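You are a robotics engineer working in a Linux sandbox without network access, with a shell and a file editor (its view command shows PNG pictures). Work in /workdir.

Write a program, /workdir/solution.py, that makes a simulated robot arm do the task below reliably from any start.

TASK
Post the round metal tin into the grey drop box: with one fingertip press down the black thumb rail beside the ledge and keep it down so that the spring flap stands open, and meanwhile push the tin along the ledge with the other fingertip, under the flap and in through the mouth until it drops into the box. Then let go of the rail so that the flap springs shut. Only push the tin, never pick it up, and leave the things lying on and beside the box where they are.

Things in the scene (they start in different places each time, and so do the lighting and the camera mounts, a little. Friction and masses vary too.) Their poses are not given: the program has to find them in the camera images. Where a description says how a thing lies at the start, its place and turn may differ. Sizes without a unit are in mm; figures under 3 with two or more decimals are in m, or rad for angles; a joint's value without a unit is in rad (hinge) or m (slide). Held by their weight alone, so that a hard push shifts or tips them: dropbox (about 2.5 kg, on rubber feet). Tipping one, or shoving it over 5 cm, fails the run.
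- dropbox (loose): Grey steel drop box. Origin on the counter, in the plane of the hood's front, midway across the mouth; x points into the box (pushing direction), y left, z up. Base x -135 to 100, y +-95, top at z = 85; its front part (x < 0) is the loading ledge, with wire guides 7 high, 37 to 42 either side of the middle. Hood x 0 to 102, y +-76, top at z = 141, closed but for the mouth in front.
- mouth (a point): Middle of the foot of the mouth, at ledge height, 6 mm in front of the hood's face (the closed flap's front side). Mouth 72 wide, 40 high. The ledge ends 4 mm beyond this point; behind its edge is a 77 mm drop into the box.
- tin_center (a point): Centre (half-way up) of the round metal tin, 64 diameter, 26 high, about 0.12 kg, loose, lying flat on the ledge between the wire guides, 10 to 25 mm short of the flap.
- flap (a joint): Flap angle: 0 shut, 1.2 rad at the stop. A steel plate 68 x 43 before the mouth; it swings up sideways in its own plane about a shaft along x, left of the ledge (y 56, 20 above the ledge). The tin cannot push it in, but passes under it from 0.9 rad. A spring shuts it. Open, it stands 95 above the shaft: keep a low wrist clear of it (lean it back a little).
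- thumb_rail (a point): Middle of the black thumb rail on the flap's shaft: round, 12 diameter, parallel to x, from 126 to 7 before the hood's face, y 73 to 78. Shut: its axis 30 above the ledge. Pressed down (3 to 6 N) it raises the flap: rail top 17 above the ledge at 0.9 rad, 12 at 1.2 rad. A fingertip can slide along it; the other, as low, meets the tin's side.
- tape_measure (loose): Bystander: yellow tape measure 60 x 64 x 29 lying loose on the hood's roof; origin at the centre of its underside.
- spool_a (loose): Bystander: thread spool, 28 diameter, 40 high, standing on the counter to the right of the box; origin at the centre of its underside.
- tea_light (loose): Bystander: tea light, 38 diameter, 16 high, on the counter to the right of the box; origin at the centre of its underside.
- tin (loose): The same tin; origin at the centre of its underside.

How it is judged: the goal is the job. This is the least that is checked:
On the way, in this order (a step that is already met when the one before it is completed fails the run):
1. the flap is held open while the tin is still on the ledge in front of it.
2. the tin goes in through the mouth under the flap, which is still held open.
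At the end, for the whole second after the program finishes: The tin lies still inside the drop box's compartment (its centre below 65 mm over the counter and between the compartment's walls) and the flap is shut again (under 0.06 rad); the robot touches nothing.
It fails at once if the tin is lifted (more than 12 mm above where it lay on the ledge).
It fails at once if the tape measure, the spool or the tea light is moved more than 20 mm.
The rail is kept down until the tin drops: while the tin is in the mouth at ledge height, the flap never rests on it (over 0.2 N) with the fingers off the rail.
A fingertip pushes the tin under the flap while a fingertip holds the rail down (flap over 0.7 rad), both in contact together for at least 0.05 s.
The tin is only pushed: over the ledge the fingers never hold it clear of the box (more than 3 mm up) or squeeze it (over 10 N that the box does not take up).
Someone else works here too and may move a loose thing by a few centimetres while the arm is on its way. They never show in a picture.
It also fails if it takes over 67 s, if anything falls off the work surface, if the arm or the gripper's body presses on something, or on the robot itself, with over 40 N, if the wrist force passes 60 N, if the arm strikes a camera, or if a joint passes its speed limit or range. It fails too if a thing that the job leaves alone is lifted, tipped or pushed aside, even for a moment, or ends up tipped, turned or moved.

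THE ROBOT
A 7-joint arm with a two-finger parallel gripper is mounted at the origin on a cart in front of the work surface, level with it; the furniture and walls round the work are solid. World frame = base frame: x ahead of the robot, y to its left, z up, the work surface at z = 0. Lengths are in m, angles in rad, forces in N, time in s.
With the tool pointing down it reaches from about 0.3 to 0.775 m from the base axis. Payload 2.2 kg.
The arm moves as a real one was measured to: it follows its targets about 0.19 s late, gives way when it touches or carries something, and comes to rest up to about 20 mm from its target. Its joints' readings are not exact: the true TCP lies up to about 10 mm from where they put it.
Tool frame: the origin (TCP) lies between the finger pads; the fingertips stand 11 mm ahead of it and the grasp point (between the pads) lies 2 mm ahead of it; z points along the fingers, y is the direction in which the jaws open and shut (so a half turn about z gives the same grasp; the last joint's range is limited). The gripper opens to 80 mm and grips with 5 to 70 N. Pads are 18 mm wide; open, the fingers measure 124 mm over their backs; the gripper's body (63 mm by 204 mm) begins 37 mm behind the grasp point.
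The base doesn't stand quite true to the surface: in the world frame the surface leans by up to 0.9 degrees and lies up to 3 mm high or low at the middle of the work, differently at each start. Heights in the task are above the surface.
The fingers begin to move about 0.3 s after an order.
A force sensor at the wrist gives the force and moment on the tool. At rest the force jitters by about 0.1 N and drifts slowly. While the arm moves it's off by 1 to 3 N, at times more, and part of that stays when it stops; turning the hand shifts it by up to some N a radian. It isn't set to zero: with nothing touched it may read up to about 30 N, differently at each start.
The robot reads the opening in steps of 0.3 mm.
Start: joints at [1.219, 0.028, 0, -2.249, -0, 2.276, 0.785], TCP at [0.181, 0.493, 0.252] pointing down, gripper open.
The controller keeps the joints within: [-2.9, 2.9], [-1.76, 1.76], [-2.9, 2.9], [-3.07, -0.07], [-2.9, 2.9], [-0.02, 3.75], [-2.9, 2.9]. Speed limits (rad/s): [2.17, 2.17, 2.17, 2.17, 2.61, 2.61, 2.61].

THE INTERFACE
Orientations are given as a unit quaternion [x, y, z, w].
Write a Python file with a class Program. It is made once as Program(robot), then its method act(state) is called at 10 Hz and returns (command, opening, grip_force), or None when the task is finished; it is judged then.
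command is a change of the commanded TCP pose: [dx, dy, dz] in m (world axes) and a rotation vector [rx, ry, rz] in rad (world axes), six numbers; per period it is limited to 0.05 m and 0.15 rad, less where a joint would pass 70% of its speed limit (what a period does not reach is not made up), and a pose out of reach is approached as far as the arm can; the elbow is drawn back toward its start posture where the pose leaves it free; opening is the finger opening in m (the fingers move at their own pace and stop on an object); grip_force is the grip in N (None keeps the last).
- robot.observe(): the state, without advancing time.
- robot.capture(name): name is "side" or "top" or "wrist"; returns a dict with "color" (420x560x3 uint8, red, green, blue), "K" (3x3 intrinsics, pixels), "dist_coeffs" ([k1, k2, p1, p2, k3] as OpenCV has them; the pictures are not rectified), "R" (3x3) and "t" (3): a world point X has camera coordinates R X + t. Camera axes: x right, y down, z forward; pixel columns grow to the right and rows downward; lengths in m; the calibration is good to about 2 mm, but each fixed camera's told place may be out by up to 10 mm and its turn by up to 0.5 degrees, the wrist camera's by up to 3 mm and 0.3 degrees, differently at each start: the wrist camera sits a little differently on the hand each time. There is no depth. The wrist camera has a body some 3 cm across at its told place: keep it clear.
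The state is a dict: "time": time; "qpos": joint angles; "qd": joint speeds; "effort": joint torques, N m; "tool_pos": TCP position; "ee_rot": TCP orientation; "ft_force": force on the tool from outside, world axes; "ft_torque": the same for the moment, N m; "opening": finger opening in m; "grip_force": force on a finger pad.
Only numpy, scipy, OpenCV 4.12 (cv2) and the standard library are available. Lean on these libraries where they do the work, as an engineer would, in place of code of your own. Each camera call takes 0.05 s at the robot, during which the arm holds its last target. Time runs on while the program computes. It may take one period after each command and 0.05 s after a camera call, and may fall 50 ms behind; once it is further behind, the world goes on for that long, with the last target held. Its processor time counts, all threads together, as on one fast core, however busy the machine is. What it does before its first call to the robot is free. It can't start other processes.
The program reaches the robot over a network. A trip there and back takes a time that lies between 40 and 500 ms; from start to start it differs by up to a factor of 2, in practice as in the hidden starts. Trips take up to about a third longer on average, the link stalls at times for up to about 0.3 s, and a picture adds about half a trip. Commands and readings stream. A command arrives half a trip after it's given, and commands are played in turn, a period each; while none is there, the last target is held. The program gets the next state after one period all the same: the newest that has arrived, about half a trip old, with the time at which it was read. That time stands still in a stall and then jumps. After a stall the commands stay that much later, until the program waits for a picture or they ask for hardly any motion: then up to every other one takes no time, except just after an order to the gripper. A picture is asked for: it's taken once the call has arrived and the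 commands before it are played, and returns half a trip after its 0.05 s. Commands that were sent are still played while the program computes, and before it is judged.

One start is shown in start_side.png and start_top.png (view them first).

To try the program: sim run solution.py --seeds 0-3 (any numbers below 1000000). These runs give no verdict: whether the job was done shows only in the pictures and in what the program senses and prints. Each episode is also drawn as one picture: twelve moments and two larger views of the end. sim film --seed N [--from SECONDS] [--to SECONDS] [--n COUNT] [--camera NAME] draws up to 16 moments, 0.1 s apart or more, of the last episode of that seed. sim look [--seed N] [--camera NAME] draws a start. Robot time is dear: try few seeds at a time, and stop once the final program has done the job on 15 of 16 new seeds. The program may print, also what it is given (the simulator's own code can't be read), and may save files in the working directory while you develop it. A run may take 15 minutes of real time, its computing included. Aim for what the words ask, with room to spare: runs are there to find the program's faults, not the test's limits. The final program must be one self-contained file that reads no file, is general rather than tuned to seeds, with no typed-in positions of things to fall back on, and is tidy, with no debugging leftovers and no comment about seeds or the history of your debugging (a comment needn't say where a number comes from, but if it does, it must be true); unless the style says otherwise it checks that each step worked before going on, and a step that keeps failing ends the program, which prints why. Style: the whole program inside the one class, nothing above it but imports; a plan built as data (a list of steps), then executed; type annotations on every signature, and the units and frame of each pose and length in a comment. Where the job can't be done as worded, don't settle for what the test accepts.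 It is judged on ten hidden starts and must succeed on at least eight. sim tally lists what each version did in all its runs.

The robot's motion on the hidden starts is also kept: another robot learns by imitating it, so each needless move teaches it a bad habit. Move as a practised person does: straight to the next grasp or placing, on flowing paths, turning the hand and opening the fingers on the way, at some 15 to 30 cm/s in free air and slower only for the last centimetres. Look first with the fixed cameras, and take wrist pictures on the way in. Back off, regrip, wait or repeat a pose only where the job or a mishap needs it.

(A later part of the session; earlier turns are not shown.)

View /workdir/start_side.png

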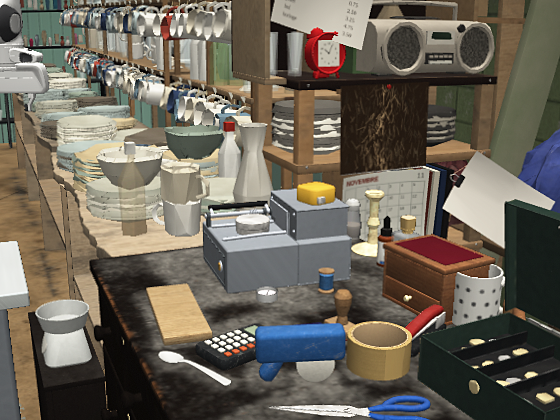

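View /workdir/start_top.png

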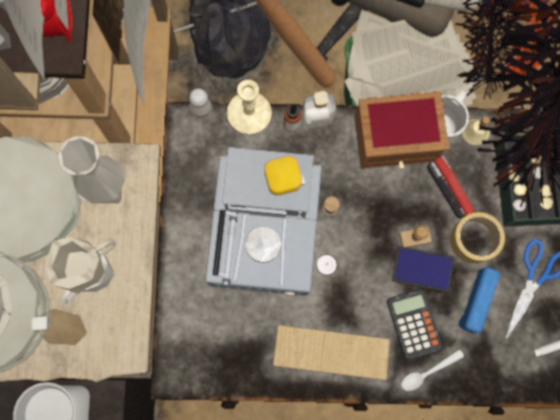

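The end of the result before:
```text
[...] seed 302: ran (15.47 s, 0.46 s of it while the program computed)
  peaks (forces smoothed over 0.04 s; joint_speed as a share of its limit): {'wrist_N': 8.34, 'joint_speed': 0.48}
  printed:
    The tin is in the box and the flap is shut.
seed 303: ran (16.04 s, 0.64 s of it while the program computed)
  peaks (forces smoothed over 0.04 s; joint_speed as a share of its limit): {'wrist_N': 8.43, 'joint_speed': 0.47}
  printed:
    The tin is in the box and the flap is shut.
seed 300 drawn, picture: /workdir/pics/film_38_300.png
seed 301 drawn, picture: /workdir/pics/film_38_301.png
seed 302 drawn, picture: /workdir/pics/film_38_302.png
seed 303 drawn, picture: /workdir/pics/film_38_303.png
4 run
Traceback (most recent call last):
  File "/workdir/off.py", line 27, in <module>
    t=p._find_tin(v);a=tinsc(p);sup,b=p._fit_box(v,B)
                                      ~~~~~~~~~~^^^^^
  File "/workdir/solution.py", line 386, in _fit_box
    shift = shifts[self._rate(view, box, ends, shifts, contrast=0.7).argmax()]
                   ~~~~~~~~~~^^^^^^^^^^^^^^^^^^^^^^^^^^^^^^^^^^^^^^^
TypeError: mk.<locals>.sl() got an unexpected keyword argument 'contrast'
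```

```bash
cd /workdir && cat solution.py && ls pics | tail -20 && sim tally | tail -30
```

```text
from typing import Any, Generator, Iterator, Optional, Sequence

import cv2
import numpy as np
from scipy.optimize import least_squares
from scipy.spatial.transform import Rotation


class Program:
    """Posts the tin: the left fingertip slides along the thumb rail, the right one pushes the tin.

    The hand leans back from the flap, with the wrist camera trailing, so the camera sees the
    ledge and both fingertips at once. The arm is soft: a target below the rail's stop keeps the
    rail down with a few newtons.

    Frames (poses are 4x4 matrices with their translation in m):
      world  the base frame, as the joint readings give it
      box    origin on top of the ledge, in the plane of the hood's front, midway across the
             mouth; x into the box, y left, z up
      tool   origin at the TCP; z along the fingers, y along the jaws, x towards the camera
    """

    # A step yields once per control period and returns None, or the reason why it failed.
    Step = Generator[None, None, Optional[str]]
    TRIES = 3
    PERIOD = 0.1  # s
    MM = 0.001  # m

    # The hand.
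    OPENING = 0.060  # m; sets one fingertip on the rail and the other behind the tin's middle
    HEEL = np.array([0.008, OPENING / 2 + 0.007, 0.011])  # m, tool; where a finger meets the rail
    TOE = np.array([-0.0115, -HEEL[1], 0.011])  # m, tool; where the other finger meets the tin
    LEAN = np.radians(6)  # rad, on the way in; more brings the shoulder near its singularity
    FORCE_LIMIT = 20.0  # N; more than this means that the fingers are blocked
    PRESS_LIMIT = 7.5  # N; pressing harder than this on the rail's stop only drags the box along

    # The box and the tin.
    LEDGE_HEIGHT = 0.085  # m, world z
    TIN_RADIUS, TIN_HEIGHT = 0.032, 0.026  # m
    RAIL_Y = 0.0725  # m, box y of the rail when it is down
    RAIL_REAR, RAIL_FRONT = -0.110, -0.033  # m, box x; the heel's range between the rail's levers
    RAIL_OPEN, RAIL_DOWN = 0.017, 0.013  # m, box z of the rail's top: tin can pass, near the stop
    RAIL_LOST = 0.005  # m, box z; a heel this low is no longer on the rail
    TOE_AT_DROP = -0.030  # m, box x; by here the tin's centre is past the ledge's edge

    # Coarse outline seen from above, in mm in the box frame: (z, x0, x1, y0, y1, sign), where sign
    # is +1 if the picture gets brighter towards +y, -1 if darker, 0 if that is not known.
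    FLAT_EDGES = [(0, -135, 100, 95, 95, 0), (0, -135, 100, -95, -95, 0),
                  (0, -135, -135, -95, 95, 0), (56, 0, 0, -76, 76, 0), (56, 102, 102, -76, 76, 0),
                  (30, -126, -7, 82, 82, 1), (30, -126, -7, 70, 70, -1)]

    # Fine outlines, each one side of a rod, in mm in the box frame: (start, end, radius, sign,
    # samples). The radius is positive for the left side, as seen looking from start to end; sign
    # is +1 if the picture gets brighter towards the left, -1 if darker, 0 if that is not known.
    RAIL_EDGES = [((-120, 76.3, 30), (-15, 76.3, 30), 6, 1, 24),
                  ((-120, 76.3, 30), (-15, 76.3, 30), -6, -1, 24)]
    BODY_EDGES = [((-128, 92, -3), (-108, 92, -3), 3, 0, 6),
                  ((-128, -92, -3), (-10, -92, -3), -3, 0, 24),
                  ((-134.5, -85, -1), (-134.5, 40, -1), 0, 0, 20),
                  ((-2.5, -70, 0), (-2.5, -50, 0), 0, 0, 10),
                  ((-132, 92, -68), (-132, 92, -8), 3, 0, 8),
                  ((-132, -92, -68), (-132, -92, -8), -3, 0, 8)]
    END_EDGES = [((-124.1, 74, 24.3), (-124.1, 78.5, 24.3), 0, 1, 8),  # the rail's rear end
                 ((-127.4, 53, 27), (-127.4, 59, 27), 0, -1, 8),  # the dark bearing beside it
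                 ((-133.8, 53, 0), (-133.8, 61, 0), 0, 1, 8)]  # that bearing's foot
    WIRE_EDGES = [edge for side in (1, -1) for edge in (
        ((-112, 56, 20), (-45, 56, 20), 4 * side, 0, 12),
        ((-118, 41.5, 4.5), (-65, 38.3, 4.5), 2.4 * side, 0, 10),
        ((-118, -41.5, 4.5), (-65, -38.3, 4.5), 2.4 * side, 0, 10))]

    def __init__(self, robot: Any) -> None:
        cv2.setNumThreads(1)
        self.robot = robot
        self.state: dict = {}
        self.box = np.eye(4)  # pose of the box in the world
        self.tin = np.zeros(2)  # m, box x and y of the tin's centre
        self.mount = np.eye(4)  # told pose of the wrist camera in the tool frame
        self.goal = np.zeros(3)  # m, world; where the heel should be
        self.sag = np.zeros(3)  # m, world; how far the heel settles from its command
        self.turn = Rotation.identity()  # commanded orientation of the tool in the world
        self.sent: Optional[tuple] = None  # last commanded TCP place (m) and orientation, world
        self.free_force = np.zeros(3)  # N, world; the wrist's reading with nothing touched
        self.steps = self._execute(self._plan())

    def act(self, state: dict) -> Optional[tuple]:
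        self.state = state
        if self.sent is None:
            self.goal, self.turn = self._at(self.HEEL), Rotation.from_quat(state["ee_rot"])
            self.sent = (state["tool_pos"], self.turn)
        try:
            next(self.steps)
        except StopIteration:
            return None
        last_tcp, last_turn = self.sent
        tcp = self.goal - self.sag - self.turn.apply(self.HEEL)  # m, world
        self.sent = (tcp, self.turn)
        return np.r_[tcp - last_tcp, (self.turn * last_turn.inv()).as_rotvec()], self.OPENING, None

    # ------------------------------------------------------------------ the plan

    def _plan(self) -> list[dict]:
        """Steps in order; `retry` is where to resume if one fails.

        Places and heights are the heel's, in m in the box frame; speeds in m/s; leans in rad.
        """
        return [
            dict(name="survey", do=self._survey, retry="survey", args={}),
            dict(name="reach", do=self._reach, retry="reach",
                 args=dict(place=(-0.120, self.RAIL_Y, 0.095), speed=0.30)),
            dict(name="aim", do=self._aim, retry="reach", args=dict(height=0.050, speed=0.15)),
            dict(name="press", do=self._press, retry="reach", args=dict(height=0.003, speed=0.05)),
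            dict(name="push", do=self._push, retry="reach",
                 args=dict(toe_x=-0.016, lean=np.radians(18), speed=0.06)),
            dict(name="drop", do=self._see_drop, retry="drop", args={}),
            dict(name="release", do=self._release, retry="release",
                 args=dict(place=(-0.080, self.RAIL_Y, 0.075), speed=0.15)),
        ]

    def _execute(self, plan: list[dict]) -> Iterator[None]:
        names = [step["name"] for step in plan]
        failures = dict.fromkeys(names, 0)
        index = 0
        while index < len(plan):
            step = plan[index]
            fault = yield from step["do"](**step["args"])
            if fault is None:
                index += 1
                continue
            failures[step["name"]] += 1
            print(f"Step '{step['name']}' failed: {fault}.")
            if failures[step["name"]] == self.TRIES:
                print(f"Giving up after {self.TRIES} tries.")
                if index >= names.index("press"):
                    clear = self._in_box(self.goal) + [-0.02, 0, 0.07]  # m, box
                    yield from self._glide(clear, self.turn, 0.1)
                return
            index = names.index(step["retry"])
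        print("The tin is in the box and the flap is shut.")

    # ------------------------------------------------------------------ the steps

    def _survey(self) -> Step:
        """Finds the box with the top camera, and notes where the wrist camera is told to sit."""
        wrist = self._capture("wrist")
        self.mount = np.linalg.inv(wrist["from_world"] @ self._pose(
            self.state["tool_pos"], Rotation.from_quat(self.state["ee_rot"]).as_rotvec()))
        ahead = self._pose([0.55, 0, 0], [0, 0, 0])  # m, world; the middle of the arm's reach
        score, self.box = self._search(self._capture("top"), ahead, 0.42, 0.003, range(-72, 73, 3))
        if score < 4.5:
            yield
            return "the top camera shows no drop box"
        return None

    def _reach(self, place: Sequence[float], speed: float) -> Step:
        """Goes to `place` (m, box) at `speed` (m/s) and looks at the ledge."""
        yield from self._glide(place, self._hand(self.LEAN, self._wrist_skew()), speed)
        return self._take_bearings()

    def _aim(self, height: float, speed: float) -> Step:
        """Brings the heel to `height` (m, box z) over its landing place and checks the aim."""
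        x, turn = self._landing()
        yield from self._glide([x, self.RAIL_Y, height], turn, speed)
        fault = self._take_bearings()
        if fault:
            return fault
        x, _ = self._landing()
        miss = self._in_box(self.goal)[:2] - [x, self.RAIL_Y]  # m, box
        if not (-0.012 < miss[0] < 0.005 and abs(miss[1]) < 0.008):
            return f"the fingertip is {np.linalg.norm(miss) / self.MM:.0f} mm off its mark"
        if x < self.RAIL_REAR - 0.008:
            return "there is no room for a fingertip behind the tin"
        return None

    def _press(self, height: float, speed: float) -> Step:
        """Lowers the heel's goal to `height` (m, box z), and further if the spring needs it."""
        x, turn = self._landing()
        for _ in self._glide([x, self.RAIL_Y, height], turn, speed):
            if fault := self._contact_fault():
                return fault
            yield
        for waited in range(30):  # periods
            if fault := self._contact_fault():
                return fault
            _, y, z = self._in_box(self._at(self.HEEL))  # m, box
            if z < self.RAIL_OPEN:
                squarely = abs(y - self.RAIL_Y) < 0.01
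                return None if squarely else "the fingertip is off the rail's top"
            if self._load()[2] > 1.5 * self.PRESS_LIMIT:
                break
            if waited > 8:
                self._hold_rail()
            yield
        return "the rail does not go down"

    def _push(self, toe_x: float, lean: float, speed: float) -> Step:
        """Slides along the rail, leaning back to `lean` (rad) to keep the hand clear of the flap.

        The toe is sent to `toe_x` (m, box x); friction stops it some millimetres short of that.
        """
        start_x, _, height = self._in_box(self.goal)  # m, box
        turn = self._hand(lean, min(self._wrist_skew(), np.radians(4)))
        end_x = min(toe_x - self._lead(turn), self.RAIL_FRONT)  # m, box
        for _ in self._glide([end_x, self.RAIL_Y, height], turn, speed):
            if fault := self._contact_fault():
                return fault
            x, y, _ = self._in_box(self._at(self.HEEL))
            if x > start_x + 0.005:
                self.sag = self.sag + 0.03 * (y - self.RAIL_Y) * self.box[:3, 1]
                self._hold_rail()
            yield
        return None

    def _see_drop(self) -> Step:
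        """Holds the rail down until the toe has arrived and the mouth is seen to be empty."""
        for waited in range(20):  # periods
            if self._in_box(self._at(self.TOE))[0] > self.TOE_AT_DROP or self._contact_fault():
                break
            if waited > 8:
                self.goal = self.goal + 0.001 * self.box[:3, 0]
            self._hold_rail()
            yield
        if self._mouth_is_empty(self._look()):
            return None
        yield from self._glide(self._in_box(self.goal) + [0.003, 0, 0], self.turn, 0.02)
        return "the tin is still in the mouth"

    def _release(self, place: Sequence[float], speed: float) -> Step:
        """Lifts off to `place` (m, box) and checks that the rail has come all the way up."""
        # Friction has held the heel behind its goal; drop that, or it would spring at the flap.
        forward = self.box[:3, 0]
        self.goal = self.goal - ((self.goal - self._at(self.HEEL)) @ forward) * forward
        yield from self._glide(place, self.turn, speed)
        return None if self._rail_is_up(self._look()) else "the flap has not shut"

    def _take_bearings(self) -> Optional[str]:
        """With the hand at rest in free air: finds box and tin, notes sag and idle wrist force."""
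        view = self._look()
        commanded = self.goal - self.sag
        self.goal = self._at(self.HEEL)
        self.sag = self.goal - commanded
        self.free_force = self.state["ft_force"]
        return self._find_box(view) or self._find_tin(view)

    def _hold_rail(self) -> None:
        """Trims the height so that the rail is at its stop, but only lightly pressed on it."""
        if self._in_box(self._at(self.HEEL))[2] > self.RAIL_DOWN:
            self.sag = self.sag + [0, 0, 0.0004]
        elif self._load()[2] > self.PRESS_LIMIT:
            self.sag = self.sag - [0, 0, 0.0003]

    def _contact_fault(self) -> Optional[str]:
        """Why the fingers should stop working on the rail, if they should."""
        if np.linalg.norm(self._load()) > self.FORCE_LIMIT:
            return "the fingers are blocked"
        if self._in_box(self._at(self.HEEL))[2] < self.RAIL_LOST:
            return "the fingertip has slipped off the rail"
        return None

    # ------------------------------------------------------------------ poses and motion

    def _hand(self, lean: float, skew: float) -> Rotation:
        """Tool orientation (world): leaning back by `lean`, rail finger ahead by `skew` (rad)."""
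        in_box = Rotation.from_euler("yz", [np.pi - lean, -skew])
        return Rotation.from_matrix(self.box[:3, :3]) * in_box

    def _wrist_skew(self) -> float:
        """The skew (rad) that keeps the last joint off its limit when the box is turned left."""
        turned = (np.arctan2(self.box[1, 0], self.box[0, 0])
                  - np.arctan2(self.box[1, 3], self.box[0, 3]))  # rad, from the line to the base
        return np.clip(turned - np.radians(11), 0, np.radians(15))

    def _lead(self, turn: Rotation) -> float:
        """How far (m, box x) the toe is ahead of the heel with the tool at `turn` (world)."""
        return turn.apply(self.TOE - self.HEEL) @ self.box[:3, 0]

    def _landing(self) -> tuple[float, Rotation]:
        """Heel's box x (m) and tool orientation (world) that set the toe down behind the tin.

        If the tin lies far back, the hand is skewed so that the heel still lands on the rail.
        """
        toe_x = self.tin[0] - self.TIN_RADIUS - 0.007  # m, box
        overhang = self.RAIL_REAR - (toe_x - self._lead(self._hand(self.LEAN, 0)))  # m
        skew = np.arcsin(np.clip(overhang / (2 * self.HEEL[1]), 0, 0.4))  # rad
        turn = self._hand(self.LEAN, max(skew, self._wrist_skew()))
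        return toe_x - self._lead(turn), turn

    def _at(self, point: np.ndarray) -> np.ndarray:
        """Measured place (m, world) of a point of the hand (m, tool)."""
        return self.state["tool_pos"] + Rotation.from_quat(self.state["ee_rot"]).apply(point)

    def _in_box(self, point: np.ndarray) -> np.ndarray:
< truncated lines 292-322 >
...           yield

    @staticmethod
    def _pose(shift: Sequence[float], turn: Sequence[float]) -> np.ndarray:
        """Pose from a translation (m) and a rotation vector (rad)."""
        pose = np.eye(4)
        pose[:3, :3], pose[:3, 3] = Rotation.from_rotvec(turn).as_matrix(), shift
        return pose

    # ------------------------------------------------------------------ finding things

    def _capture(self, name: str) -> dict:
        """An undistorted picture, with its log brightness `grey` and log red/blue `warmth`.

        `from_world` (4x4) takes world points (m) to the camera's frame, `camera` (3x4) to pixels.
        """
        shot = self.robot.capture(name)
        self.state = self.robot.observe()
        colour = cv2.undistort(shot["color"], shot["K"], shot["dist_coeffs"]).astype(np.float32)
        from_world = np.vstack([np.c_[shot["R"], shot["t"]], [0, 0, 0, 1]])
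        return dict(colour=colour, grey=np.log(cv2.cvtColor(colour, cv2.COLOR_RGB2GRAY) + 20),
                    warmth=cv2.blur(np.log((colour[..., 0] + 20) / (colour[..., 2] + 20)), (3, 3)),
                    from_world=from_world, camera=shot["K"] @ from_world[:3])

    def _look(self) -> dict:
        """A wrist picture; if the finger pads show clearly, they correct the camera's place."""
        view = self._capture("wrist")
        tool = np.linalg.inv(self.mount @ view["from_world"])  # pose in the world
        half = self.state["opening"] / 2 / self.MM
        pads = [edge for side in (1, -1) for edge in (  # mm, tool; laid out like RAIL_EDGES
            ((7.8, side * (half + 9.7), -4), (7.1, side * (half + 10), 8), 0, -side, 10),
            ((7.8, side * (half + 2), -5.8), (7.8, side * (half + 7), -5.8), 0, -side, 6),
            ((6, side * (half + 8.6), -5.8), (-8, side * (half + 8.6), -5.8), 0, side, 10))]
        shifts = np.mgrid[-5:5.1:0.5, -5:5.1:0.5, -4:4.1:2].reshape(3, -1).T * self.MM  # m, tool
        shift = shifts[self._rate(view, tool, self._outline(view, tool, pads), shifts).argmax()]
        support, seen = self._align(view, tool @ self._pose(shift, [0, 0, 0]), pads,
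                                    [0.005, 0.005, 0.005, 0, 0, 0], (3, 2))
        if support > 0.6:
            view["camera"] = view["camera"] @ seen @ np.linalg.inv(tool)
        return view

    def _find_box(self, view: dict) -> Optional[str]:
        """Fits the box to a wrist picture from its last pose and, if in doubt, from a search."""
        support, box = self._fit_box(view, self.box)
        if support < 0.9 and (support < 0.75 or np.linalg.norm(self._in_box(box[:3, 3])) > 0.004):
            _, found = self._search(view, self.box, 0.08, 0.002, range(-24, 25, 3))
            other_support, other = self._fit_box(view, found)
            if other_support > support:
                support, box = other_support, other
        if support < 0.65:
            return "the wrist camera cannot make out the box"
        self.box = box
        return None

    def _fit_box(self, view: dict, start: np.ndarray) -> tuple[float, np.ndarray]:
        """Share of edges that fit, and the box's pose (world), beginning from the pose `start`.

        The bold edges pull the pose in. The rail's end and its bearing, which show in any light,
        then fix it lengthwise, and all edges together sharpen it.
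        """
        bold = self.RAIL_EDGES + self.BODY_EDGES
        _, box = self._align(view, start, bold, [0.01, 0.01, 0.01, 0, 0, 0.03], (20, 12, 6))
        shifts = np.mgrid[-30:30.1:0.5, -1:2, 0:1].reshape(3, -1).T * self.MM  # m, box
        ends = self._outline(view, box, self.END_EDGES)
        shift = shifts[self._rate(view, box, ends, shifts, contrast=0.7).argmax()]
        box = box @ self._pose([shift[0], 0, 0], [0, 0, 0])
        return self._align(view, box, bold + self.END_EDGES + self.WIRE_EDGES,
                           [0.005] * 5 + [0.02], (4, 2.5, 2))

    def _find_tin(self, view: dict) -> Optional[str]:
        """Finds the tin by its bright lid, and by its foot, which is less blue than the ledge."""
        centres = np.mgrid[-112:-9, -12:13, 0:1].reshape(3, -1).T * self.MM  # m, box
        lid = self._rim(self.TIN_HEIGHT - 0.0005, np.linspace(0, 2 * np.pi, 48, endpoint=False))
        foot = self._rim(0, np.pi * np.linspace(0.6, 1.4, 24))
        scores = (self._rate(view, self.box, lid, centres)
                  + self._rate(view, self.box, foot, centres, "warmth", 0.06)) / 2
        if scores.max() < 0.35:
            return "the tin is not on the ledge"
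        self.tin = centres[scores.argmax(), :2]
        return None

    def _rim(self, height: float, angles: np.ndarray) -> tuple:
        """Outline (m, box axes) round the tin at `height` (m), about its underside's middle."""
        ring = np.c_[np.cos(angles), np.sin(angles), np.zeros_like(angles)]
        points = self.TIN_RADIUS * ring + [0, 0, height]
        return points, np.cross([0, 0, 1], ring), np.ones(len(ring))

    def _mouth_is_empty(self, view: dict) -> bool:
        """The empty mouth is no brighter than the hood's face beside it; the tin is."""
        mouth = np.mgrid[-2:-1, 12:29:2, 8:27:2].T.reshape(1, -1, 3) * self.MM  # m, box
        face = np.mgrid[-2:-1, -70:-57:2, 3:11].T.reshape(1, -1, 3) * self.MM  # m, box
        inside, beside = (self._sample(view["grey"], self._project(view["camera"] @ self.box, part))
                          for part in (mouth, face))
        return np.median(inside) < np.median(beside) + 0.3

    def _rail_is_up(self, view: dict) -> bool:
        """Whether the rail shows where it stands with the flap shut."""
        shifts = np.mgrid[0:1, -2.5:2.6:0.25, 0:1].reshape(3, -1).T * self.MM  # m, box
        outline = self._outline(view, self.box, self.RAIL_EDGES)
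        return self._rate(view, self.box, outline, shifts).max() > 0.6

    # ------------------------------------------------------------------ edge matching

    def _search(self, view: dict, near: np.ndarray, span: float, cell: float,
                turns: Sequence[int]) -> tuple[float, np.ndarray]:
        """Score and pose (world) of the best match of the box's coarse outline.

        Tries a grid of `cell` (m) within `span` (m) of the pose `near`, turned by `turns` (deg).
        """
        inner, rim = int(span / cell), int(0.14 / cell) + 1  # cells
        size, corner = 2 * (inner + rim) + 1, -(inner + rim) * cell
        paint = view["grey"] - 3 * view["warmth"]  # the blue-grey box stands out bright in this
        best = (-np.inf, near)
        for yaw in np.arctan2(near[1, 0], near[0, 0]) + np.radians(turns):
            frame = self._pose([*near[:2, 3], self.LEDGE_HEIGHT], [0, 0, yaw])
            plans = {}
            for z in {edge[0] for edge in self.FLAT_EDGES}:
                grid = [[cell, 0, corner], [0, cell, corner], [0, 0, z * self.MM], [0, 0, 1]]
                plans[z] = cv2.warpPerspective(
                    paint, view["camera"] @ frame @ grid, (size, size),
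                    flags=cv2.INTER_LINEAR | cv2.WARP_INVERSE_MAP, borderMode=cv2.BORDER_REPLICATE)
            score = 0
            for z, *ends, sign in self.FLAT_EDGES:
                x0, x1, y0, y1 = np.array(ends) * self.MM / cell
                slope = cv2.Sobel(plans[z], cv2.CV_32F, int(x0 == x1), int(y0 == y1),
                                  scale=0.3 if sign else 0.8)
                slope = cv2.blur(np.clip(slope, -1, 1), (int(x1 - x0) + 1, int(y1 - y0) + 1))
                row, column = rim + round((y0 + y1) / 2), rim + round((x0 + x1) / 2)
                slope = slope[row:row + 2 * inner + 1, column:column + 2 * inner + 1]
                score = score + (2 * sign * slope if sign else np.abs(slope))
            _, peak, _, where = cv2.minMaxLoc(score)
            if peak > best[0]:
                best = (peak, frame @ self._pose([*(np.array(where) - inner) * cell, 0], [0, 0, 0]))
        return best

    def _outline(self, view: dict, pose: np.ndarray, edges: list) -> tuple:
        """Points (m), directions and signs along `edges`, in the frame of the world pose `pose`."""
        camera = view["camera"] @ pose
        eye = -np.linalg.solve(camera[:, :3], camera[:, 3])
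        parts = []
        for start, end, radius, sign, count in edges:
            axis = np.linspace(start, end, count) * self.MM
            along = np.tile((axis[-1] - axis[0]) / np.linalg.norm(axis[-1] - axis[0]), (count, 1))
            left = np.cross(along, axis - eye)
            left /= np.linalg.norm(left, axis=1, keepdims=True)
            parts.append((axis + radius * self.MM * left, along, np.full(count, sign)))
        return tuple(np.concatenate(part) for part in zip(*parts))

    def _rate(self, view: dict, pose: np.ndarray, outline: tuple, shifts: np.ndarray,
              channel: str = "grey", contrast: float = 0.2) -> np.ndarray:
        """Scores an outline at each of `shifts` (m, frame of the world pose `pose`).

        The score is 1 if `channel` steps the right way by `contrast` or more all along it.
        """
        points, along, signs = outline
        camera = view["camera"] @ pose
        normals = self._normals(camera, points + shifts.mean(axis=0), along)
        pixels = self._project(camera, points + shifts[:, None])
        step = (self._sample(view[channel], pixels + 1.5 * normals)
                - self._sample(view[channel], pixels - 1.5 * normals))
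        return np.clip(signs * step / contrast, -1, 1).mean(axis=1)

    def _align(self, view: dict, pose: np.ndarray, edges: list, spread: Sequence[float],
               reaches: Sequence[float]) -> tuple[float, np.ndarray]:
        """Share of the edge points that fit, and the pose (world) that lays them on the picture.

        `spread` is the doubt in the pose (3 x m, 3 x rad, own frame); there is one round for each
        of `reaches` (pixels).
        """
        def misfit(change: np.ndarray) -> np.ndarray:
            moved = self._project(camera @ self._pose(*np.split(change * spread, 2)), points)
            return np.r_[((moved - found) * normals).sum(axis=1)[seen], change]

        for reach in reaches:
            camera = view["camera"] @ pose
            points, along, signs = self._outline(view, pose, edges)
            normals = self._normals(camera, points, along)
            found, seen = self._snap(view, self._project(camera, points), normals, signs, reach)
            fit = least_squares(misfit, np.zeros(6), loss="cauchy", f_scale=max(0.5, reach / 5),
                                max_nfev=8)
            pose = pose @ self._pose(*np.split(fit.x * spread, 2))
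        return np.sum(np.abs(fit.fun[:-6]) < 1) / len(points), pose

    def _snap(self, view: dict, pixels: np.ndarray, normals: np.ndarray, signs: np.ndarray,
              reach: float) -> tuple[np.ndarray, np.ndarray]:
        """The best edge within `reach` (pixels) along each normal, and whether there is one."""
        offsets = np.arange(-reach - 1, reach + 1.25, 0.5)
        across = pixels[:, None] + offsets[:, None] * normals[:, None]
        tangents = normals[:, None, ::-1] * [1, -1]
        profile = sum(self._sample(view["colour"], across + k * tangents) for k in (-1, 0, 1)) / 3
        step, offsets = profile[:, 3:] - profile[:, :-3], (offsets[3:] + offsets[:-3]) / 2
        strength = np.linalg.norm(step, axis=2) * (signs[:, None] * step.sum(axis=2) >= 0)
        peaks = (strength[:, 1:-1] >= strength[:, :-2]) & (strength[:, 1:-1] > strength[:, 2:])
        rating = peaks * np.sqrt(strength[:, 1:-1]) * np.exp(-0.5 * (offsets[1:-1] / reach) ** 2)
        best = rating.argmax(axis=1) + 1
        before, top, after = (strength[np.arange(len(best)), best + k] for k in (-1, 0, 1))
        between = np.clip((before - after) / np.minimum(before - 2 * top + after, -1e-6), -1, 1)
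        inside = ((pixels > 3) & (pixels < np.array(view["grey"].shape[::-1]) - 4)).all(axis=1)
        found = pixels + (offsets[best] + 0.25 * between)[:, None] * normals
        return found, inside & peaks.any(axis=1) & (top > 8)

    def _normals(self, camera: np.ndarray, points: np.ndarray, along: np.ndarray) -> np.ndarray:
        """Unit vectors in the picture that point to the left of an outline."""
        tangents = self._project(camera, points + self.MM * along) - self._project(camera, points)
        return tangents[:, ::-1] * [1, -1] / np.linalg.norm(tangents, axis=1, keepdims=True)

    @staticmethod
    def _project(camera: np.ndarray, points: np.ndarray) -> np.ndarray:
        """Pixels of `points` (m, in the frame that the 3x4 `camera` expects)."""
        pixels = points @ camera[:, :3].T + camera[:, 3]
        return pixels[..., :2] / pixels[..., 2:]

    @staticmethod
    def _sample(image: np.ndarray, pixels: np.ndarray) -> np.ndarray:
        """The image's values at a 2-D array of sub-pixel places."""
        return cv2.remap(image, pixels.astype(np.float32), None, cv2.INTER_LINEAR,
                         borderMode=cv2.BORDER_REPLICATE)
film_22_201.png
film_23_202.png
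film_24_203.png
film_25_202.png
film_26_203.png
film_27_204.png
film_28_205.png
film_29_205.png
film_30_205.png
film_31_206.png
film_32_207.png
film_33_208.png
film_34_205.png
film_38_300.png
film_38_301.png
film_38_302.png
film_38_303.png
film_9_0.png
look_1.png
part_0_138.png
versions 1-3: 10 runs
version 4, dev.py: 1 runs, on seeds 0; peak wrist force 8 N, highest fall 26 mm, largest shift of a thing to be left alone 0 mm
version 5, dev.py: 3 runs, on seeds 103,109,138; peak wrist force 0 N, highest fall 0 mm, largest shift of a thing to be left alone 0 mm
version 6, dev.py: 3 runs, on seeds 103,109,138; peak wrist force 36 N, highest fall 31 mm, largest shift of a thing to be left alone 4 mm
version 7, scan.py: 1 runs, on seeds 0; peak wrist force 1 N, highest fall 0 mm, largest shift of a thing to be left alone 0 mm
version 8, dev.py: 2 runs, on seeds 103,138; peak wrist force 9 N, highest fall 24 mm, largest shift of a thing to be left alone 0 mm
version 9, dev.py: 4 runs, on seeds 200-203; peak wrist force 8 N, highest fall 26 mm, largest shift of a thing to be left alone 0 mm
version 10, dev.py: 4 runs, on seeds 202-205; peak wrist force 8 N, highest fall 24 mm, largest shift of a thing to be left alone 0 mm
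version 11, dev.py: 1 runs, on seeds 205; peak wrist force 12 N, highest fall 0 mm, largest shift of a thing to be left alone 0 mm
version 12, dev.py: 1 runs, on seeds 205; peak wrist force 12 N, highest fall 0 mm, largest shift of a thing to be left alone 0 mm
version 13, dev.py: 3 runs, on seeds 206-208; peak wrist force 13 N, highest fall 21 mm, largest shift of a thing to be left alone 0 mm
version 14, dev.py: 1 runs, on seeds 205; peak wrist force 9 N, highest fall 19 mm, largest shift of a thing to be left alone 0 mm
version 15, solution.py as it stands: 4 runs, on seeds 300-303; peak wrist force 10 N, highest fall 22 mm, largest shift of a thing to be left alone 0 mm
```

```bash
cd /workdir && sim run solution.py --seeds 304-307 2>&1 | tail -40
```

View /workdir/pics/film_38_300.png

```text
seed 304: ran (15.82 s, 0.59 s of it while the program computed)
  peaks (forces smoothed over 0.04 s; joint_speed as a share of its limit): {'wrist_N': 6.66, 'joint_speed': 0.51}
  printed:
    The tin is in the box and the flap is shut.
seed 305: ran (16.15 s, 0.62 s of it while the program computed)
  peaks (forces smoothed over 0.04 s; joint_speed as a share of its limit): {'wrist_N': 7.03, 'joint_speed': 0.47}
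  printed:
    The tin is in the box and the flap is shut.
seed 306: ran (14.52 s, 0.55 s of it while the program computed)
  peaks (forces smoothed over 0.04 s; joint_speed as a share of its limit): {'wrist_N': 5.65, 'joint_speed': 0.49}
  printed:
    The tin is in the box and the flap is shut.
seed 307: ran (14.1 s, 0.63 s of it while the program computed)
  peaks (forces smoothed over 0.04 s; joint_speed as a share of its limit): {'wrist_N': 6.78, 'joint_speed': 0.52}
  printed:
    The tin is in the box and the flap is shut.
seed 304 drawn, picture: /workdir/pics/film_42_304.png
seed 305 drawn, picture: /workdir/pics/film_42_305.png
seed 306 drawn, picture: /workdir/pics/film_42_306.png
seed 307 drawn, picture: /workdir/pics/film_42_307.png
4 run
```

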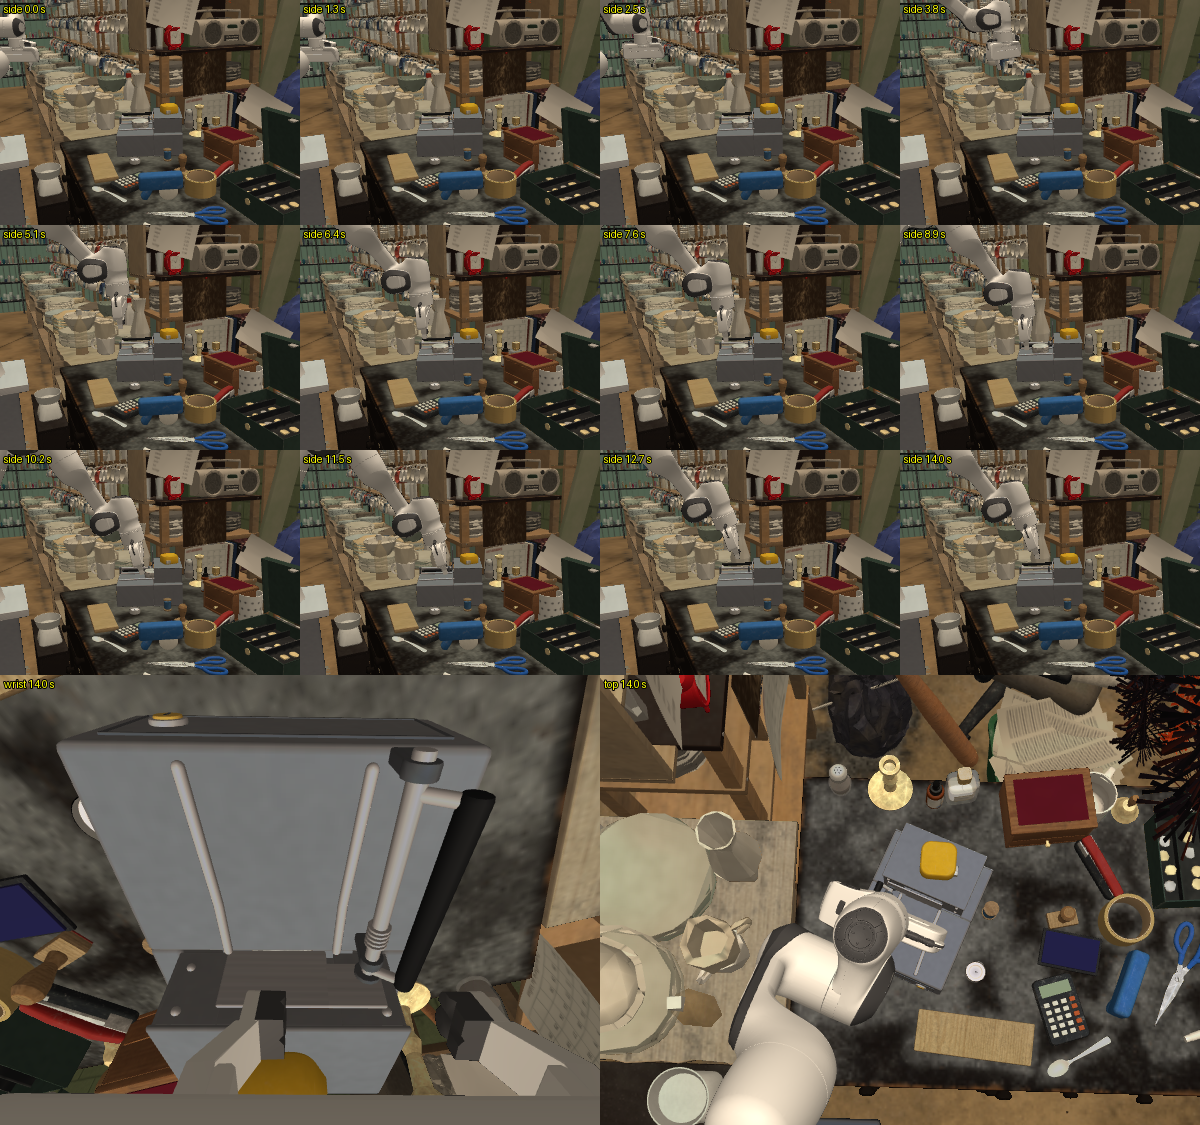

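```bash
cd /workdir && sim run solution.py --seeds 308-311 2>&1 | tail -40
```

```text
seed 308: ran (15.85 s, 0.57 s of it while the program computed)
  peaks (forces smoothed over 0.04 s; joint_speed as a share of its limit): {'wrist_N': 7.57, 'joint_speed': 0.51}
  printed:
    The tin is in the box and the flap is shut.
seed 309: ran (14.19 s, 0.53 s of it while the program computed)
  peaks (forces smoothed over 0.04 s; joint_speed as a share of its limit): {'wrist_N': 7.65, 'joint_speed': 0.49}
  printed:
    The tin is in the box and the flap is shut.
seed 310: ran (16.26 s, 0.58 s of it while the program computed)
  peaks (forces smoothed over 0.04 s; joint_speed as a share of its limit): {'wrist_N': 8.52, 'joint_speed': 0.51}
  printed:
    The tin is in the box and the flap is shut.
seed 311: ran (16.12 s, 0.68 s of it while the program computed)
  peaks (forces smoothed over 0.04 s; joint_speed as a share of its limit): {'wrist_N': 7.7, 'joint_speed': 0.49}
  printed:
    The tin is in the box and the flap is shut.
seed 308 drawn, picture: /workdir/pics/film_46_308.png
seed 309 drawn, picture: /workdir/pics/film_46_309.png
seed 310 drawn, picture: /workdir/pics/film_46_310.png
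seed 311 drawn, picture: /workdir/pics/film_46_311.png
4 run
```

```bash
cd /workdir && sim run solution.py --seeds 312-315 2>&1 | tail -40; sim tally | tail -2
python3 - <<'E'
import cv2,glob,numpy as np
ims=[]
for s in range(300,316):
    f=sorted(glob.glob(f'pics/film_*_{s}.png'))[-1]
    im=cv2.imread(f)[675:,:600]
    im=cv2.resize(im,(400,300)); cv2.putText(im,str(s),(330,20),0,0.7,(0,255,255),2); ims.append(im)
cv2.imwrite('ends.png',np.vstack([np.hstack(ims[i:i+4]) for i in range(0,16,4)]))
E
```

```text
seed 312: ran (16.46 s, 0.52 s of it while the program computed)
  peaks (forces smoothed over 0.04 s; joint_speed as a share of its limit): {'wrist_N': 7.1, 'joint_speed': 0.41}
  printed:
    The tin is in the box and the flap is shut.
seed 313: ran (14.77 s, 0.62 s of it while the program computed)
  peaks (forces smoothed over 0.04 s; joint_speed as a share of its limit): {'wrist_N': 7.64, 'joint_speed': 0.49}
  printed:
    The tin is in the box and the flap is shut.
seed 314: ran (16.07 s, 0.59 s of it while the program computed)
  peaks (forces smoothed over 0.04 s; joint_speed as a share of its limit): {'wrist_N': 12.47, 'joint_speed': 0.47}
  printed:
    The tin is in the box and the flap is shut.
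seed 315: ran (15.72 s, 0.59 s of it while the program computed)
  peaks (forces smoothed over 0.04 s; joint_speed as a share of its limit): {'wrist_N': 9.6, 'joint_speed': 0.48}
  printed:
    The tin is in the box and the flap is shut.
seed 312 drawn, picture: /workdir/pics/film_50_312.png
seed 313 drawn, picture: /workdir/pics/film_50_313.png
seed 314 drawn, picture: /workdir/pics/film_50_314.png
seed 315 drawn, picture: /workdir/pics/film_50_315.png
4 run
version 14, dev.py: 1 runs, on seeds 205; peak wrist force 9 N, highest fall 19 mm, largest shift of a thing to be left alone 0 mm
version 15, solution.py as it stands: 16 runs, on seeds 300-315; peak wrist force 12 N, highest fall 26 mm, largest shift of a thing to be left alone 0 mm
```

View /workdir/ends.png

```bash
cd /workdir && sim film --seed 314 --from 9.5 --to 14.5 --n 16 --camera wrist; sim tally | head -5
```

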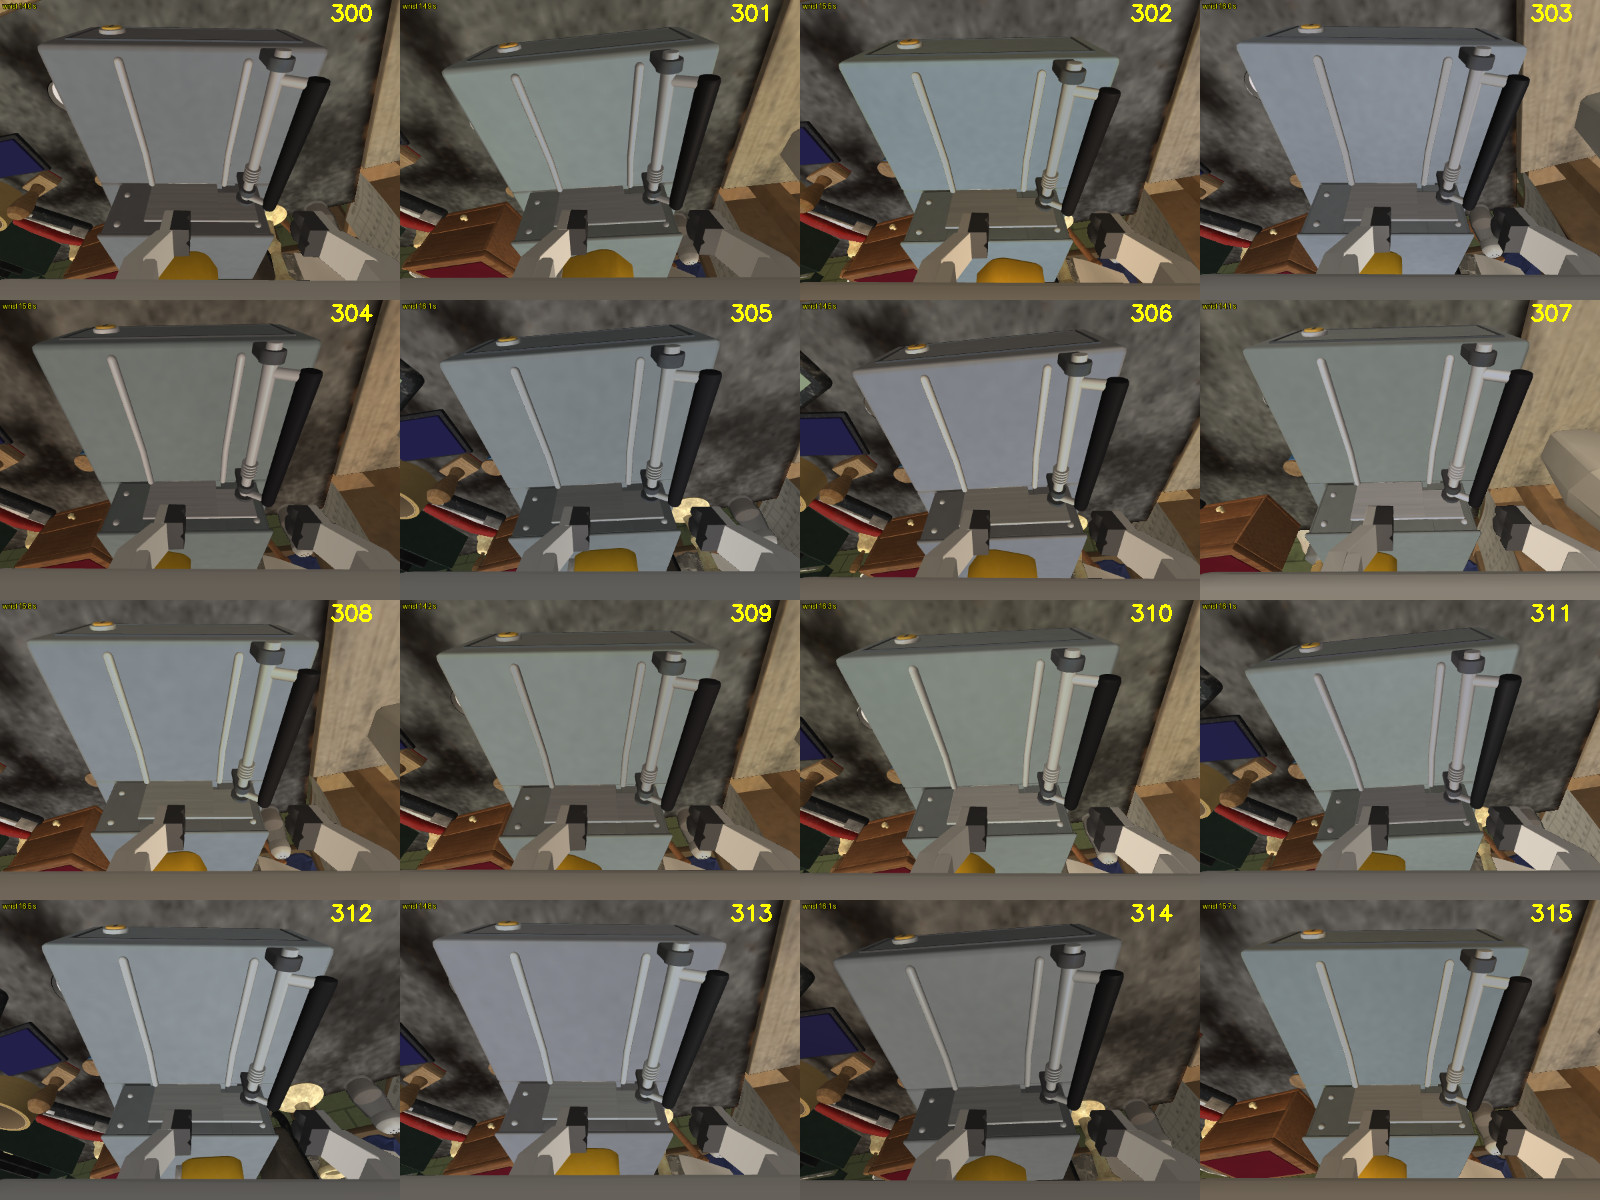

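```text
picture: /workdir/pics/part_1_314.png
versions 1-3: 10 runs
version 4, dev.py: 1 runs, on seeds 0; peak wrist force 8 N, highest fall 26 mm, largest shift of a thing to be left alone 0 mm
version 5, dev.py: 3 runs, on seeds 103,109,138; peak wrist force 0 N, highest fall 0 mm, largest shift of a thing to be left alone 0 mm
version 6, dev.py: 3 runs, on seeds 103,109,138; peak wrist force 36 N, highest fall 31 mm, largest shift of a thing to be left alone 4 mm
version 7, scan.py: 1 runs, on seeds 0; peak wrist force 1 N, highest fall 0 mm, largest shift of a thing to be left alone 0 mm
```

View /workdir/pics/part_1_314.png

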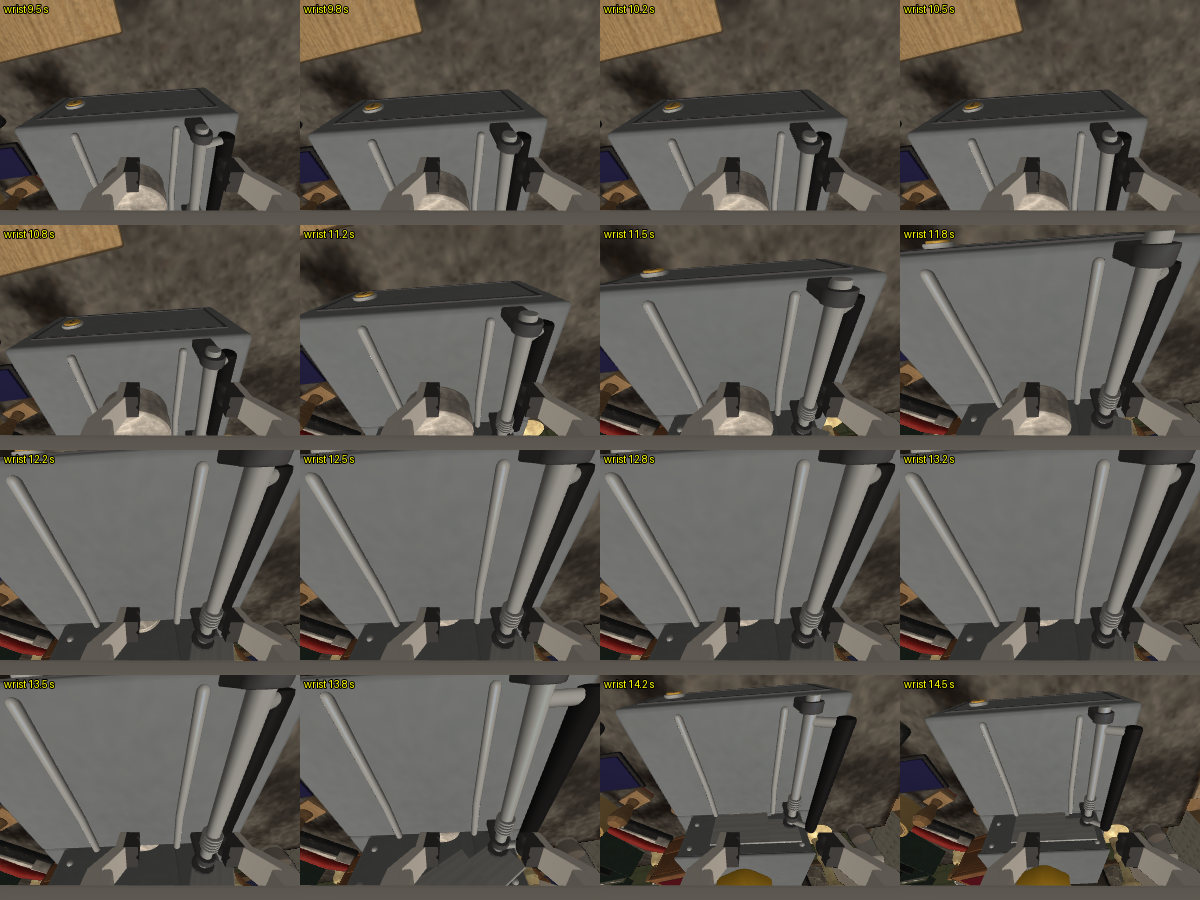

